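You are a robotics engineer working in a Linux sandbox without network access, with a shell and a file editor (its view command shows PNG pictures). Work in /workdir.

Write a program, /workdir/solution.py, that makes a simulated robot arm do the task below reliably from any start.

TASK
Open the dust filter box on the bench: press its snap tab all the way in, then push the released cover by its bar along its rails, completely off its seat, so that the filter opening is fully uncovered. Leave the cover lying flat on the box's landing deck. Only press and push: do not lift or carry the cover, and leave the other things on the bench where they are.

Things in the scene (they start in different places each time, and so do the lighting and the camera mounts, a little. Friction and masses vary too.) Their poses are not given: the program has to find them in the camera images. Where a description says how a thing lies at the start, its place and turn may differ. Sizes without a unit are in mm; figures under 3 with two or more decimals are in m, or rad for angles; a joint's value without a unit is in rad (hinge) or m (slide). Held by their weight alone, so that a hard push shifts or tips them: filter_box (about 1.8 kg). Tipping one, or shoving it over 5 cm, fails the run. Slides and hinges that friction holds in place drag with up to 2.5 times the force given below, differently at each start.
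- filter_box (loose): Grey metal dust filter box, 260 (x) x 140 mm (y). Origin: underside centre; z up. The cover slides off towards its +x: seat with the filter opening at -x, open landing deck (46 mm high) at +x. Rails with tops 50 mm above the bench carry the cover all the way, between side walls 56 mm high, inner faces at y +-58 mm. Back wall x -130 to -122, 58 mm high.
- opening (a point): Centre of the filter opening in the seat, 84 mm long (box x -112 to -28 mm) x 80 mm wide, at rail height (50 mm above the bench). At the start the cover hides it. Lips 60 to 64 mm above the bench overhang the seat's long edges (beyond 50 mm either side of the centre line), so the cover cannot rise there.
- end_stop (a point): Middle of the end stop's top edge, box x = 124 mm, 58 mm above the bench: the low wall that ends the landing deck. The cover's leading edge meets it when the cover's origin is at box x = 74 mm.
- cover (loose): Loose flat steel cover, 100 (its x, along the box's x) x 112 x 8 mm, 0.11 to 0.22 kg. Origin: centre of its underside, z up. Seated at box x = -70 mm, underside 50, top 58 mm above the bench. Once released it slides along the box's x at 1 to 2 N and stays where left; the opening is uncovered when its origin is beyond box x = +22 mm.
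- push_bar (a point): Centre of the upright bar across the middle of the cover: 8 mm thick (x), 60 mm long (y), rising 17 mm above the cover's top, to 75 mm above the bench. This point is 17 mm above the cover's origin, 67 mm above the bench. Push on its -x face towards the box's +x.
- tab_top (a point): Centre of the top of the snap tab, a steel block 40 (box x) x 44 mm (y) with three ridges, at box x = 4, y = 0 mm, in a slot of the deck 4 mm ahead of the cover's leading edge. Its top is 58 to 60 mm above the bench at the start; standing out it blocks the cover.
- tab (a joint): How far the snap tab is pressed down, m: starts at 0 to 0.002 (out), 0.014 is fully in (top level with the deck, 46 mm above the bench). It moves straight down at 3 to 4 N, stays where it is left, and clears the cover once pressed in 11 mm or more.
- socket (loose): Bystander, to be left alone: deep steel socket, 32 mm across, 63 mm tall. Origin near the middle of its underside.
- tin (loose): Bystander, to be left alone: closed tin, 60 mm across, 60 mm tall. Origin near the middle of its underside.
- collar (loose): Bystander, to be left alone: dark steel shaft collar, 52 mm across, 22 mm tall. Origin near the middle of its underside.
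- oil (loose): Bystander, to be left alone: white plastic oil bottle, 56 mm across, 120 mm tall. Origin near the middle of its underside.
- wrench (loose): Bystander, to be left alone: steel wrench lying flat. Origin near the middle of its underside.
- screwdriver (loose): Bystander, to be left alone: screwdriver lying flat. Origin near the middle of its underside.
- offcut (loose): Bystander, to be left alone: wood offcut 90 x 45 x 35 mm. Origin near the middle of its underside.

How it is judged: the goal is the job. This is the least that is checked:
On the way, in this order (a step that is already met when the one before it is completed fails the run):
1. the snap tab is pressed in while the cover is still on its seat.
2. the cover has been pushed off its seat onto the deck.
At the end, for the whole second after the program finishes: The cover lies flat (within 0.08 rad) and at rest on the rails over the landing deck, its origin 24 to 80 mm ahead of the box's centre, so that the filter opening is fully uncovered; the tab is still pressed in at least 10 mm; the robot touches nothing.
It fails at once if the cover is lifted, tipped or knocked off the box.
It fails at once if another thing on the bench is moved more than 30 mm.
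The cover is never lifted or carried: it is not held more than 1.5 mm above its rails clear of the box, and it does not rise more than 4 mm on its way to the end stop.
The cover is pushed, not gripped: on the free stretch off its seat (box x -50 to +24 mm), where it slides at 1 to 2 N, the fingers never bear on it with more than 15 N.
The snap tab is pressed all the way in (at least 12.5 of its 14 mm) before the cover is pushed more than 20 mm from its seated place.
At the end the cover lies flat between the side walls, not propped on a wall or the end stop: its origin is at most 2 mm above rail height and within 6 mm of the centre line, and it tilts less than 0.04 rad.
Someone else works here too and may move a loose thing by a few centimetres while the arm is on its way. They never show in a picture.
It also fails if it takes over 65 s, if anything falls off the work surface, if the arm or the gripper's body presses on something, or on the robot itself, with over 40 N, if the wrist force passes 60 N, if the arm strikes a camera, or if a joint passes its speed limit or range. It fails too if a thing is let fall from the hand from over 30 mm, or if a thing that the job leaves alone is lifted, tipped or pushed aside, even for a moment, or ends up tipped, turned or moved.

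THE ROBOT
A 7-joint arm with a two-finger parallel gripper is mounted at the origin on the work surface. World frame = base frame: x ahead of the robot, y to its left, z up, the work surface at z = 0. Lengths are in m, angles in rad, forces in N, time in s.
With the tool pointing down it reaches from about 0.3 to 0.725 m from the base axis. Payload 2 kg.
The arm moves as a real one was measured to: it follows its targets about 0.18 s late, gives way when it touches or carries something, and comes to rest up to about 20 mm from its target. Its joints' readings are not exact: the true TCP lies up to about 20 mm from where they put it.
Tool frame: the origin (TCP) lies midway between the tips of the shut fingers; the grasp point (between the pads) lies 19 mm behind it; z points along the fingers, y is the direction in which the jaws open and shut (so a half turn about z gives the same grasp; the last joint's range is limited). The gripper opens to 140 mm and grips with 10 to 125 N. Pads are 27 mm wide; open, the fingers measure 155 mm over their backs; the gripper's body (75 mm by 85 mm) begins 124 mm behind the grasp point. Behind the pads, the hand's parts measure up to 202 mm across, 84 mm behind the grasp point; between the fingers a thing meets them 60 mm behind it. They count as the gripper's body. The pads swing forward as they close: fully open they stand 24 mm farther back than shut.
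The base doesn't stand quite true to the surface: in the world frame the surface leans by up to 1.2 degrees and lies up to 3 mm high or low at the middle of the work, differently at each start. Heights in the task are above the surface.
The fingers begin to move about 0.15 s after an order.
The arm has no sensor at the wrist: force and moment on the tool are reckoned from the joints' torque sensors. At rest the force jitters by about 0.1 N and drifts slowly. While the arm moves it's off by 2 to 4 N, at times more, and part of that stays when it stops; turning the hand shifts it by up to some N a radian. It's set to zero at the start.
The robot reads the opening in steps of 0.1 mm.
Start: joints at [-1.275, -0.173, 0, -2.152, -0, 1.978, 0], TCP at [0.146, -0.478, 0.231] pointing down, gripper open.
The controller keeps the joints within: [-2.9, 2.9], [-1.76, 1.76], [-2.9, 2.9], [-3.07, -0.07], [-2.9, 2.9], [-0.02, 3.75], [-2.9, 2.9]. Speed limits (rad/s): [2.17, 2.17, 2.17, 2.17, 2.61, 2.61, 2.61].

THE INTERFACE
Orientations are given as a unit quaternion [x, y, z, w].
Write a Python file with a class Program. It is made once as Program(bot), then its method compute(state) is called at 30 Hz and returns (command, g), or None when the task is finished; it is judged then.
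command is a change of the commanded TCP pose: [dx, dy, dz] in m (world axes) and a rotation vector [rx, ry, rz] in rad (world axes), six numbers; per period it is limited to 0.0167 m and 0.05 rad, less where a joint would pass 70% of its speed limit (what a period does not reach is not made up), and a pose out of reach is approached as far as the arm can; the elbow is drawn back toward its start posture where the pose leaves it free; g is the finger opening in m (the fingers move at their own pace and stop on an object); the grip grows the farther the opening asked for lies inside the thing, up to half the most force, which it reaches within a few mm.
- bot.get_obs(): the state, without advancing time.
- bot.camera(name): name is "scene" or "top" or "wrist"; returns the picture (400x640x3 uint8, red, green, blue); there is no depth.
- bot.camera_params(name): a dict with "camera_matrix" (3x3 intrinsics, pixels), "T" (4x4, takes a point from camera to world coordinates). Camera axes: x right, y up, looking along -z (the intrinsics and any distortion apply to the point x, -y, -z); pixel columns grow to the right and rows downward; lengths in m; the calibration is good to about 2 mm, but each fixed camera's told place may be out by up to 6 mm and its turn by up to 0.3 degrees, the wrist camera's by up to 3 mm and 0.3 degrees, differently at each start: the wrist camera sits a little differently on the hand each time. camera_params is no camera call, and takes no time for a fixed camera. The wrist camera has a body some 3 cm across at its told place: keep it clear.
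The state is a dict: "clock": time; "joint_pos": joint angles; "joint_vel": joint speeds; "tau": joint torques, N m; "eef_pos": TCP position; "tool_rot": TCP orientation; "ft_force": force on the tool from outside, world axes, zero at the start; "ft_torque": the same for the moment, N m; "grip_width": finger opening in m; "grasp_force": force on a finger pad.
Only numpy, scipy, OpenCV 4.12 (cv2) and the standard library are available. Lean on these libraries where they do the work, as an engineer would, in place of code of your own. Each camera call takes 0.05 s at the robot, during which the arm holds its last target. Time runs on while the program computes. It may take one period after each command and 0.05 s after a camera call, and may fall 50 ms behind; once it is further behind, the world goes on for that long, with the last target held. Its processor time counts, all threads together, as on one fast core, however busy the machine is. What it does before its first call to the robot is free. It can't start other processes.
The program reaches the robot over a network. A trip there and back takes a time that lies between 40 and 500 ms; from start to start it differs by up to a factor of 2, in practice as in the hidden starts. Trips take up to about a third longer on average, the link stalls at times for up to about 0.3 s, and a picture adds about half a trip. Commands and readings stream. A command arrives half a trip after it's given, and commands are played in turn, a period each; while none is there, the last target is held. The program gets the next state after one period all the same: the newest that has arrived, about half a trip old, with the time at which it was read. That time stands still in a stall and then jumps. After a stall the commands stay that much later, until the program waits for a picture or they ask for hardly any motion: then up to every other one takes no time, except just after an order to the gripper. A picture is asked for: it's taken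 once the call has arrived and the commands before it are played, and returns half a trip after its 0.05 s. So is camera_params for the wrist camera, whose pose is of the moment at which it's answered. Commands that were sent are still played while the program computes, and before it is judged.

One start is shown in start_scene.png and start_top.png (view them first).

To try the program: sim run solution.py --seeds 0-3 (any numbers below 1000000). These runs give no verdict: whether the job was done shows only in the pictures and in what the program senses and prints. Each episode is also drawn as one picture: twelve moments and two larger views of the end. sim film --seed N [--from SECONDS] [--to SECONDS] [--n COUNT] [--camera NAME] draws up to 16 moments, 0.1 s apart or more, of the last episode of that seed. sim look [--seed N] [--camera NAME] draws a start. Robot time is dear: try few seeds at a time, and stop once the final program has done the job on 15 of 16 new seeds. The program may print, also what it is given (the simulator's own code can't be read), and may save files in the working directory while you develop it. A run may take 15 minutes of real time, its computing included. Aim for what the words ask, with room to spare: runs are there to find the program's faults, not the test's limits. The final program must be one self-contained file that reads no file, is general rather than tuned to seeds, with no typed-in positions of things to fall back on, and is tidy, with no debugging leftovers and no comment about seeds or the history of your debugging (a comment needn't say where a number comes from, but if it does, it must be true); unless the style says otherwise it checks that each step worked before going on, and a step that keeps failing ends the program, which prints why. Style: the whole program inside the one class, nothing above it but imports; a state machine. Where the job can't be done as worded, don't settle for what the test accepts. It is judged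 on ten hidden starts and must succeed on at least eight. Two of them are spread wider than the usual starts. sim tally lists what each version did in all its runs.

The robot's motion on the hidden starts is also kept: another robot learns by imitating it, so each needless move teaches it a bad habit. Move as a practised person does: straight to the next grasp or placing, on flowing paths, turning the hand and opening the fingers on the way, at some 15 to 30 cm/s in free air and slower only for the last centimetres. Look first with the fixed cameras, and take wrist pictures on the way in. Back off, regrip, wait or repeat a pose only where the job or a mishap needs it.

View /workdir/start_scene.png

View /workdir/start_top.png

```bash
cd /workdir; ls -la; sim --help; sim run --help; sim look --help; sim film --help; python -c "import cv2,scipy,numpy;print(cv2.__version__,scipy.__version__,numpy.__version__)"; nproc
```

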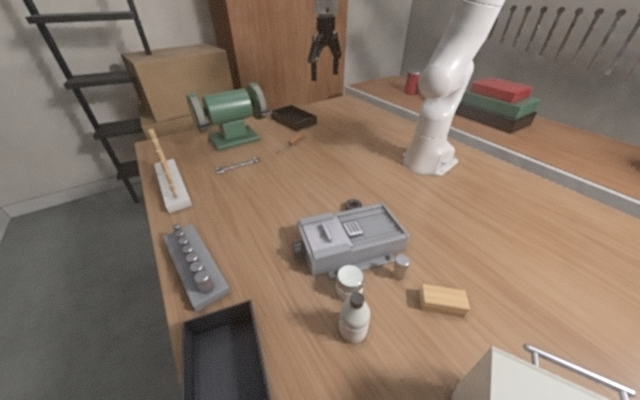

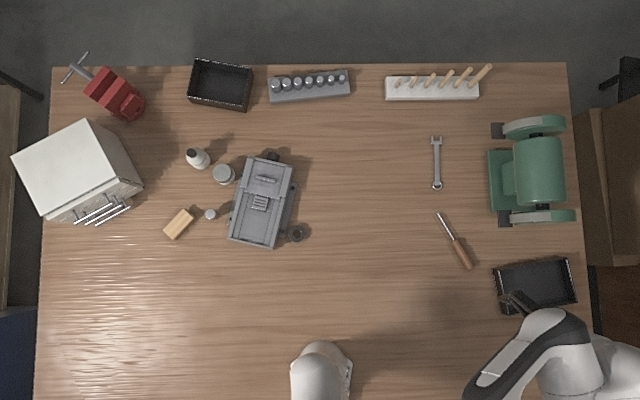

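```text
total 688
drwxr-xr-x  3 agent agent   4096 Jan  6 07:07 .
drwxr-xr-x 23 root  root    4096 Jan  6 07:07 ..
drwxr-xr-x  2 agent agent   4096 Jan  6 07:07 pics
-rw-r--r--  1 agent agent 339619 Jan  1  1970 start_scene.png
-rw-r--r--  1 agent agent 349925 Jan  1  1970 start_top.png
usage: sim [-h] {run,look,film,tally} ...

positional arguments:
  {run,look,film,tally}

options:
  -h, --help            show this help message and exit
usage: sim run [-h] [--seeds SEEDS] [--film] program

positional arguments:
  program

options:
  -h, --help     show this help message and exit
  --seeds SEEDS
  --film
usage: sim look [-h] [--seed SEED] [--camera CAMERA]

options:
  -h, --help       show this help message and exit
  --seed SEED
  --camera CAMERA
usage: sim film [-h] [--seed SEED] [--from START] [--to STOP] [--n N]
                [--camera CAMERA]

options:
  -h, --help       show this help message and exit
  --seed SEED
  --from START
  --to STOP
  --n N
  --camera CAMERA
4.12.0 1.16.1 2.3.5
4
```

```bash
cd /workdir; for s in 0 1 2 3 4 5 6 7; do sim look --seed $s --camera top; done; sim look --seed 0 --camera wrist; sim look --seed 0 --camera scene; ls pics; sim tally
```

```text
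picture: /workdir/pics/look_1.png
picture: /workdir/pics/look_2.png
picture: /workdir/pics/look_3.png
picture: /workdir/pics/look_4.png
picture: /workdir/pics/look_5.png
picture: /workdir/pics/look_6.png
picture: /workdir/pics/look_7.png
picture: /workdir/pics/look_8.png
picture: /workdir/pics/look_9.png
picture: /workdir/pics/look_10.png
look_1.png
look_10.png
look_2.png
look_3.png
look_4.png
look_5.png
look_6.png
look_7.png
look_8.png
look_9.png
no runs yet
```

```bash
cd /workdir; python -c "
import cv2,numpy as np
ims=[cv2.imread(f'pics/look_{i}.png') for i in range(1,11)]
print([i.shape for i in ims])
cv2.imwrite('m.png',np.vstack([np.hstack(ims[i:i+2]) for i in range(0,10,2)]))"
```

View /workdir/m.png

```text
[(400, 640, 3), (400, 640, 3), (400, 640, 3), (400, 640, 3), (400, 640, 3), (400, 640, 3), (400, 640, 3), (400, 640, 3), (400, 640, 3), (400, 640, 3)]
```

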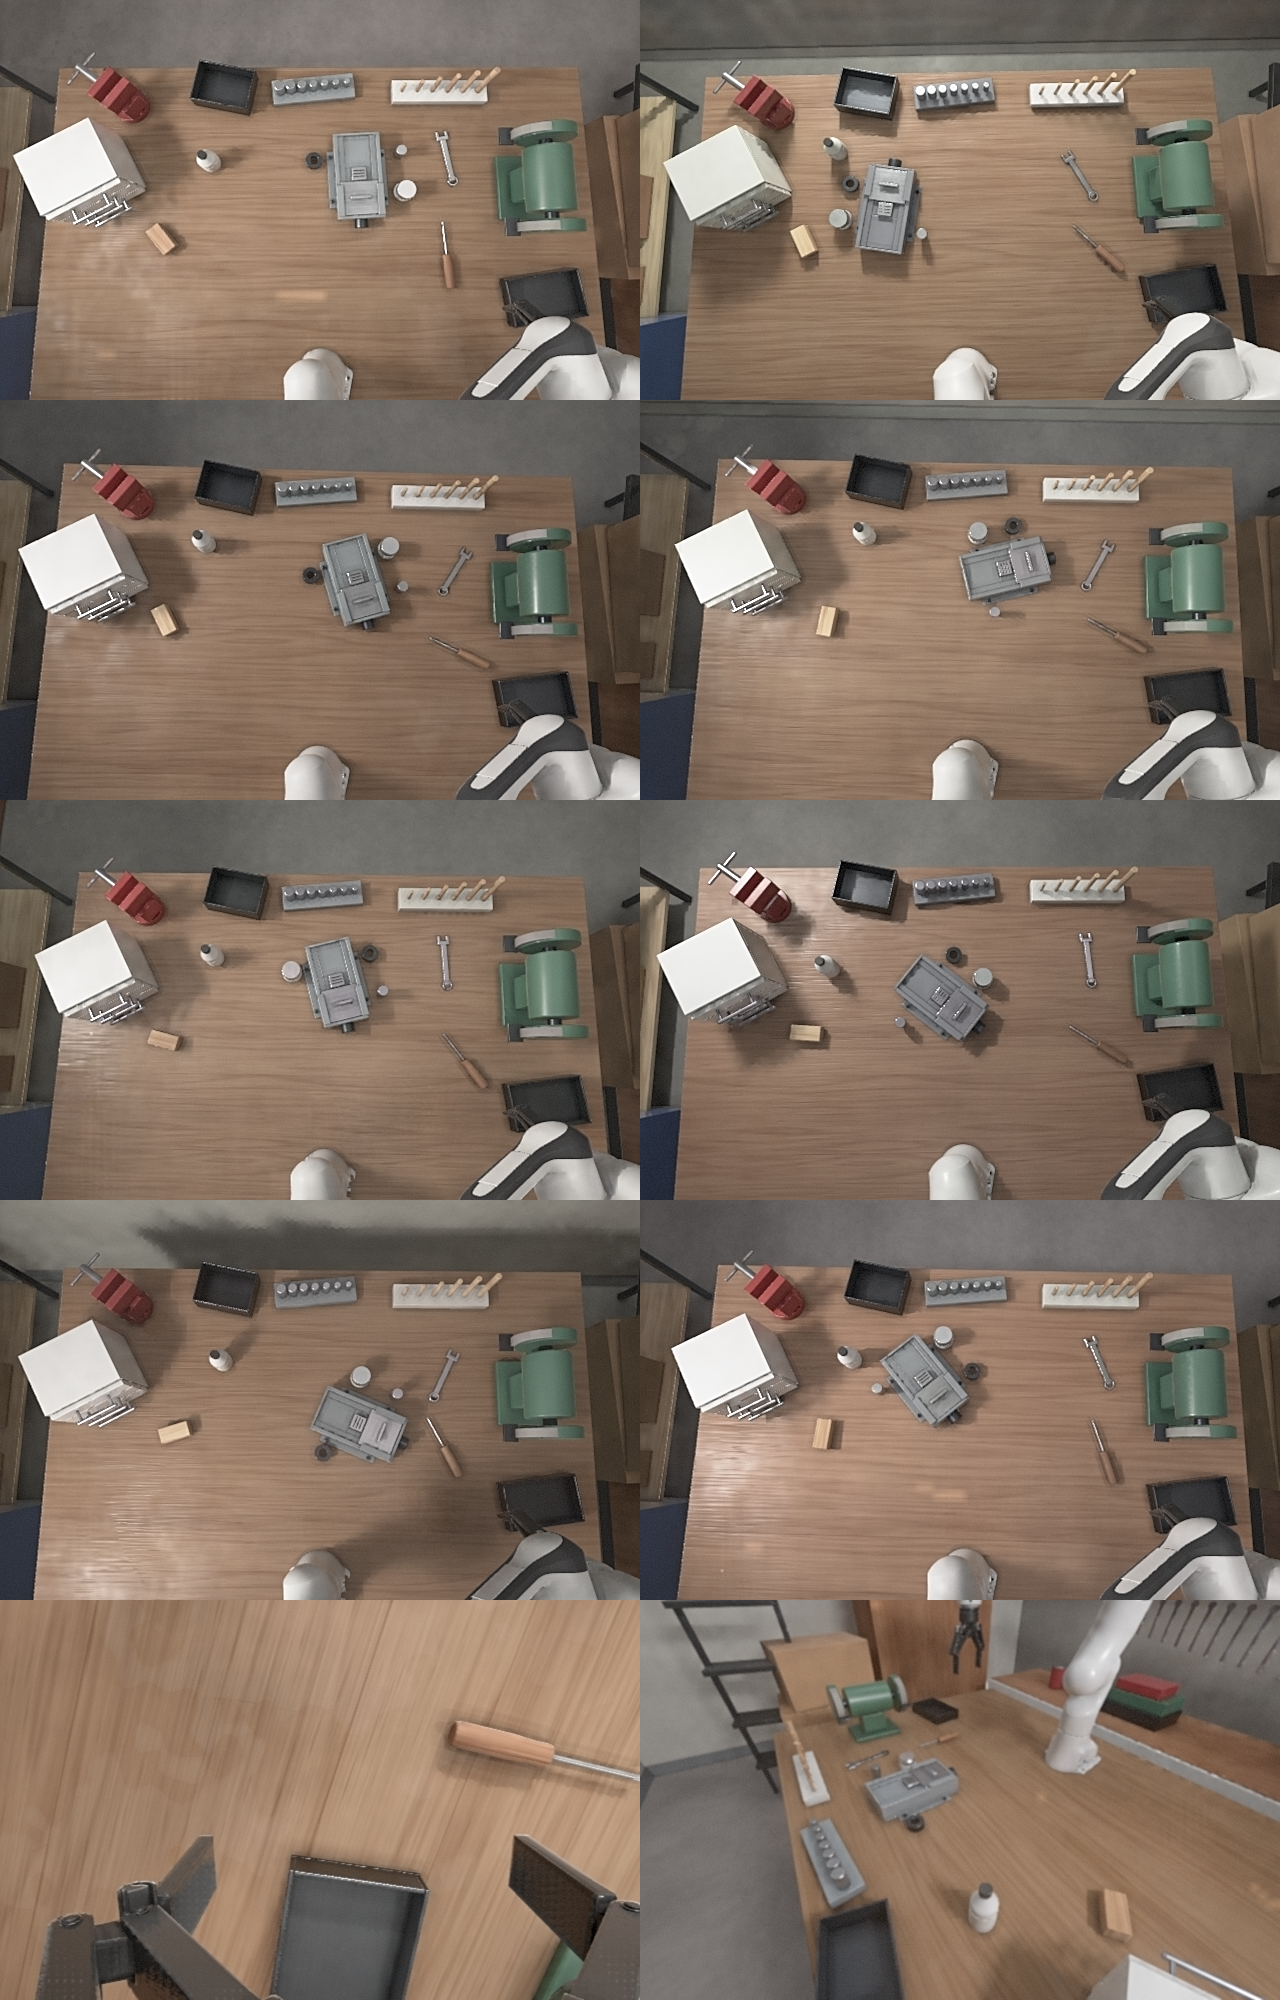

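```bash
cd /workdir; mkdir -p data; cat > probe0.py <<'E'
import numpy as np, pickle, os, time
class Program:
    def __init__(s,bot): s.bot=bot
    def compute(s,st):
        d={'st':st}
        for n in ('top','scene','wrist'):
            t0=s.bot.get_obs()['clock']
            d[n]=s.bot.camera(n); t1=s.bot.get_obs()['clock']; d[n+'_p']=s.bot.camera_params(n)
            print(n,t0,t1,s.bot.get_obs()['clock'],d[n+'_p'])
        print(st)
        pickle.dump(d,open('data/s_%d.pkl'%time.time_ns(),'wb'))
        return None
E
sim run probe0.py --seeds 0-1; ls data
```

```text
seed 0: ran (1.84 s)
  peaks (forces smoothed over 0.04 s; joint_speed as a share of its limit): {'wrist_N': 0.11, 'joint_speed': 0.0}
  printed:
    top 0.0 0.1167 0.1167 {'camera_matrix': array([[387.71738352,   0.        , 320.19731419],
           [  0.        , 387.71738352, 199.79135319],
           [  0.        ,   0.        ,   1.        ]]), 'T': array([[-0.00733038,  0.99109788, -0.13293326,  0.35872726],
           [-0.99993106, -0.00848439, -0.00811673, -0.01031044],
           [-0.00917233,  0.1328646 ,  0.99109176,  1.20296606],
           [ 0.        ,  0.        ,  0.        ,  1.        ]])}
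    scene 0.1167 0.2583 0.2583 {'camera_matrix': array([[266.79984772,   0.        , 315.51218363],
           [  0.        , 266.79984772, 194.39463921],
           [  0.        ,   0.        ,   1.        ]]), 'T': array([[-0.85404573, -0.32562307,  0.40567907,  0.8174391 ],
           [ 0.51999232, -0.55631169,  0.64817073,  0.52707627],
           [ 0.01462467,  0.76451744,  0.64443712,  0.573029  ],
           [ 0.        ,  0.        ,  0.        ,  1.        ]])}
    wrist 0.2583 0.45 0.5083 {'camera_matrix': array([[445.30266381,   0.        , 318.93736677],
           [  0.        , 445.30266381, 196.57325122],
           [  0.        ,   0.        ,   1.        ]]), 'T': array([[ 9.56691766e-01, -2.83766104e-01, -6.49435364e-02,
             1.04458030e-01],
           [ 2.91102489e-01,  9.32231222e-01,  2.14951831e-01,
            -4.11545346e-01],
           [-4.53651427e-04, -2.24547872e-01,  9.74462953e-01,
             4.53168313e-01],
           [ 0.00000000e+00,  0.00000000e+00,  0.00000000e+00,
             1.00000000e+00]])}
    {'clock': 0.0, 'joint_pos': array([-1.27500219e+00, -1.67632974e-01,  3.99226704e-06, -2.15108506e+00,
           -1.31574288e-07,  1.97851945e+00,  3.90485578e-06]), 'joint_vel': array([-3.44681768e-03, -1.83026537e-03, -2.50596334e-03, -2.19632980e-05,
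            1.70899018e-03,  6.51733434e-03,  7.87291183e-04]), 'tau': array([ -0.08326981, -26.18439767,  -0.29112759,  24.32386089,
             0.65352991,   2.66029075,  -0.02702611]), 'eef_pos': array([ 0.14567586, -0.47803648,  0.22861383]), 'tool_rot': array([ 0.80358317, -0.59518738, -0.00198214, -0.0014676 ]), 'ft_force': array([0., 0., 0.]), 'ft_torque': array([-0.00139303, -0.00090106, -0.00209534]), 'grasp_force': 0.0, 'grip_width': 0.139932}
seed 1: ran (2.07 s)
  peaks (forces smoothed over 0.04 s; joint_speed as a share of its limit): {'wrist_N': 0.08, 'joint_speed': 0.0}
  printed:
    top 0.0 0.15 0.15 {'camera_matrix': array([[387.71738352,   0.        , 320.19731419],
           [  0.        , 387.71738352, 199.79135319],
           [  0.        ,   0.        ,   1.        ]]), 'T': array([[-2.00423873e-02,  9.91850995e-01, -1.25816953e-01,
             3.61062547e-01],
           [-9.99796861e-01, -2.01511870e-02,  4.08060905e-04,
             1.49947688e-02],
           [-2.13062533e-03,  1.25799573e-01,  9.92053390e-01,
             1.22384989e+00],
           [ 0.00000000e+00,  0.00000000e+00,  0.00000000e+00,
             1.00000000e+00]])}
    scene 0.15 0.3833 0.3833 {'camera_matrix': array([[266.79984772,   0.        , 315.51218363],
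           [  0.        , 266.79984772, 194.39463921],
           [  0.        ,   0.        ,   1.        ]]), 'T': array([[-0.8367864 , -0.32660663,  0.43945038,  0.82868361],
           [ 0.54718834, -0.52716781,  0.6501377 ,  0.51258138],
           [ 0.01932481,  0.7844885 ,  0.61984219,  0.5203013 ],
           [ 0.        ,  0.        ,  0.        ,  1.        ]])}
    wrist 0.3833 0.5917 0.725 {'camera_matrix': array([[445.30266381,   0.        , 318.93736677],
           [  0.        , 445.30266381, 196.57325122],
           [  0.        ,   0.        ,   1.        ]]), 'T': array([[ 9.56701969e-01, -2.83731716e-01, -6.49434788e-02,
             1.04442914e-01],
           [ 2.91068964e-01,  9.32240006e-01,  2.14959135e-01,
            -4.11546164e-01],
           [-4.47815373e-04, -2.24554859e-01,  9.74461346e-01,
             4.53174321e-01],
           [ 0.00000000e+00,  0.00000000e+00,  0.00000000e+00,
             1.00000000e+00]])}
    {'clock': 0.0, 'joint_pos': array([-1.27499959e+00, -1.67646389e-01, -3.49485840e-05, -2.15108867e+00,
            6.33222989e-07,  1.97851936e+00, -1.08305706e-06]), 'joint_vel': array([-0.00280779,  0.00014912,  0.00371956,  0.00295105,  0.00223171,
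            0.00259434,  0.00146465]), 'tau': array([  0.42493961, -26.37497996,   0.30015305,  24.28871408,
             0.67606993,   2.64419094,  -0.02928571]), 'eef_pos': array([ 0.14565955, -0.47804126,  0.22861883]), 'tool_rot': array([ 0.80357392, -0.59519988, -0.00197606, -0.00146764]), 'ft_force': array([0., 0., 0.]), 'ft_torque': array([ 0.0020677 , -0.00473081,  0.00139966]), 'grasp_force': 0.0, 'grip_width': 0.139932}
2 run
s_1799219300932369621.pkl
s_1799219301313678620.pkl
```

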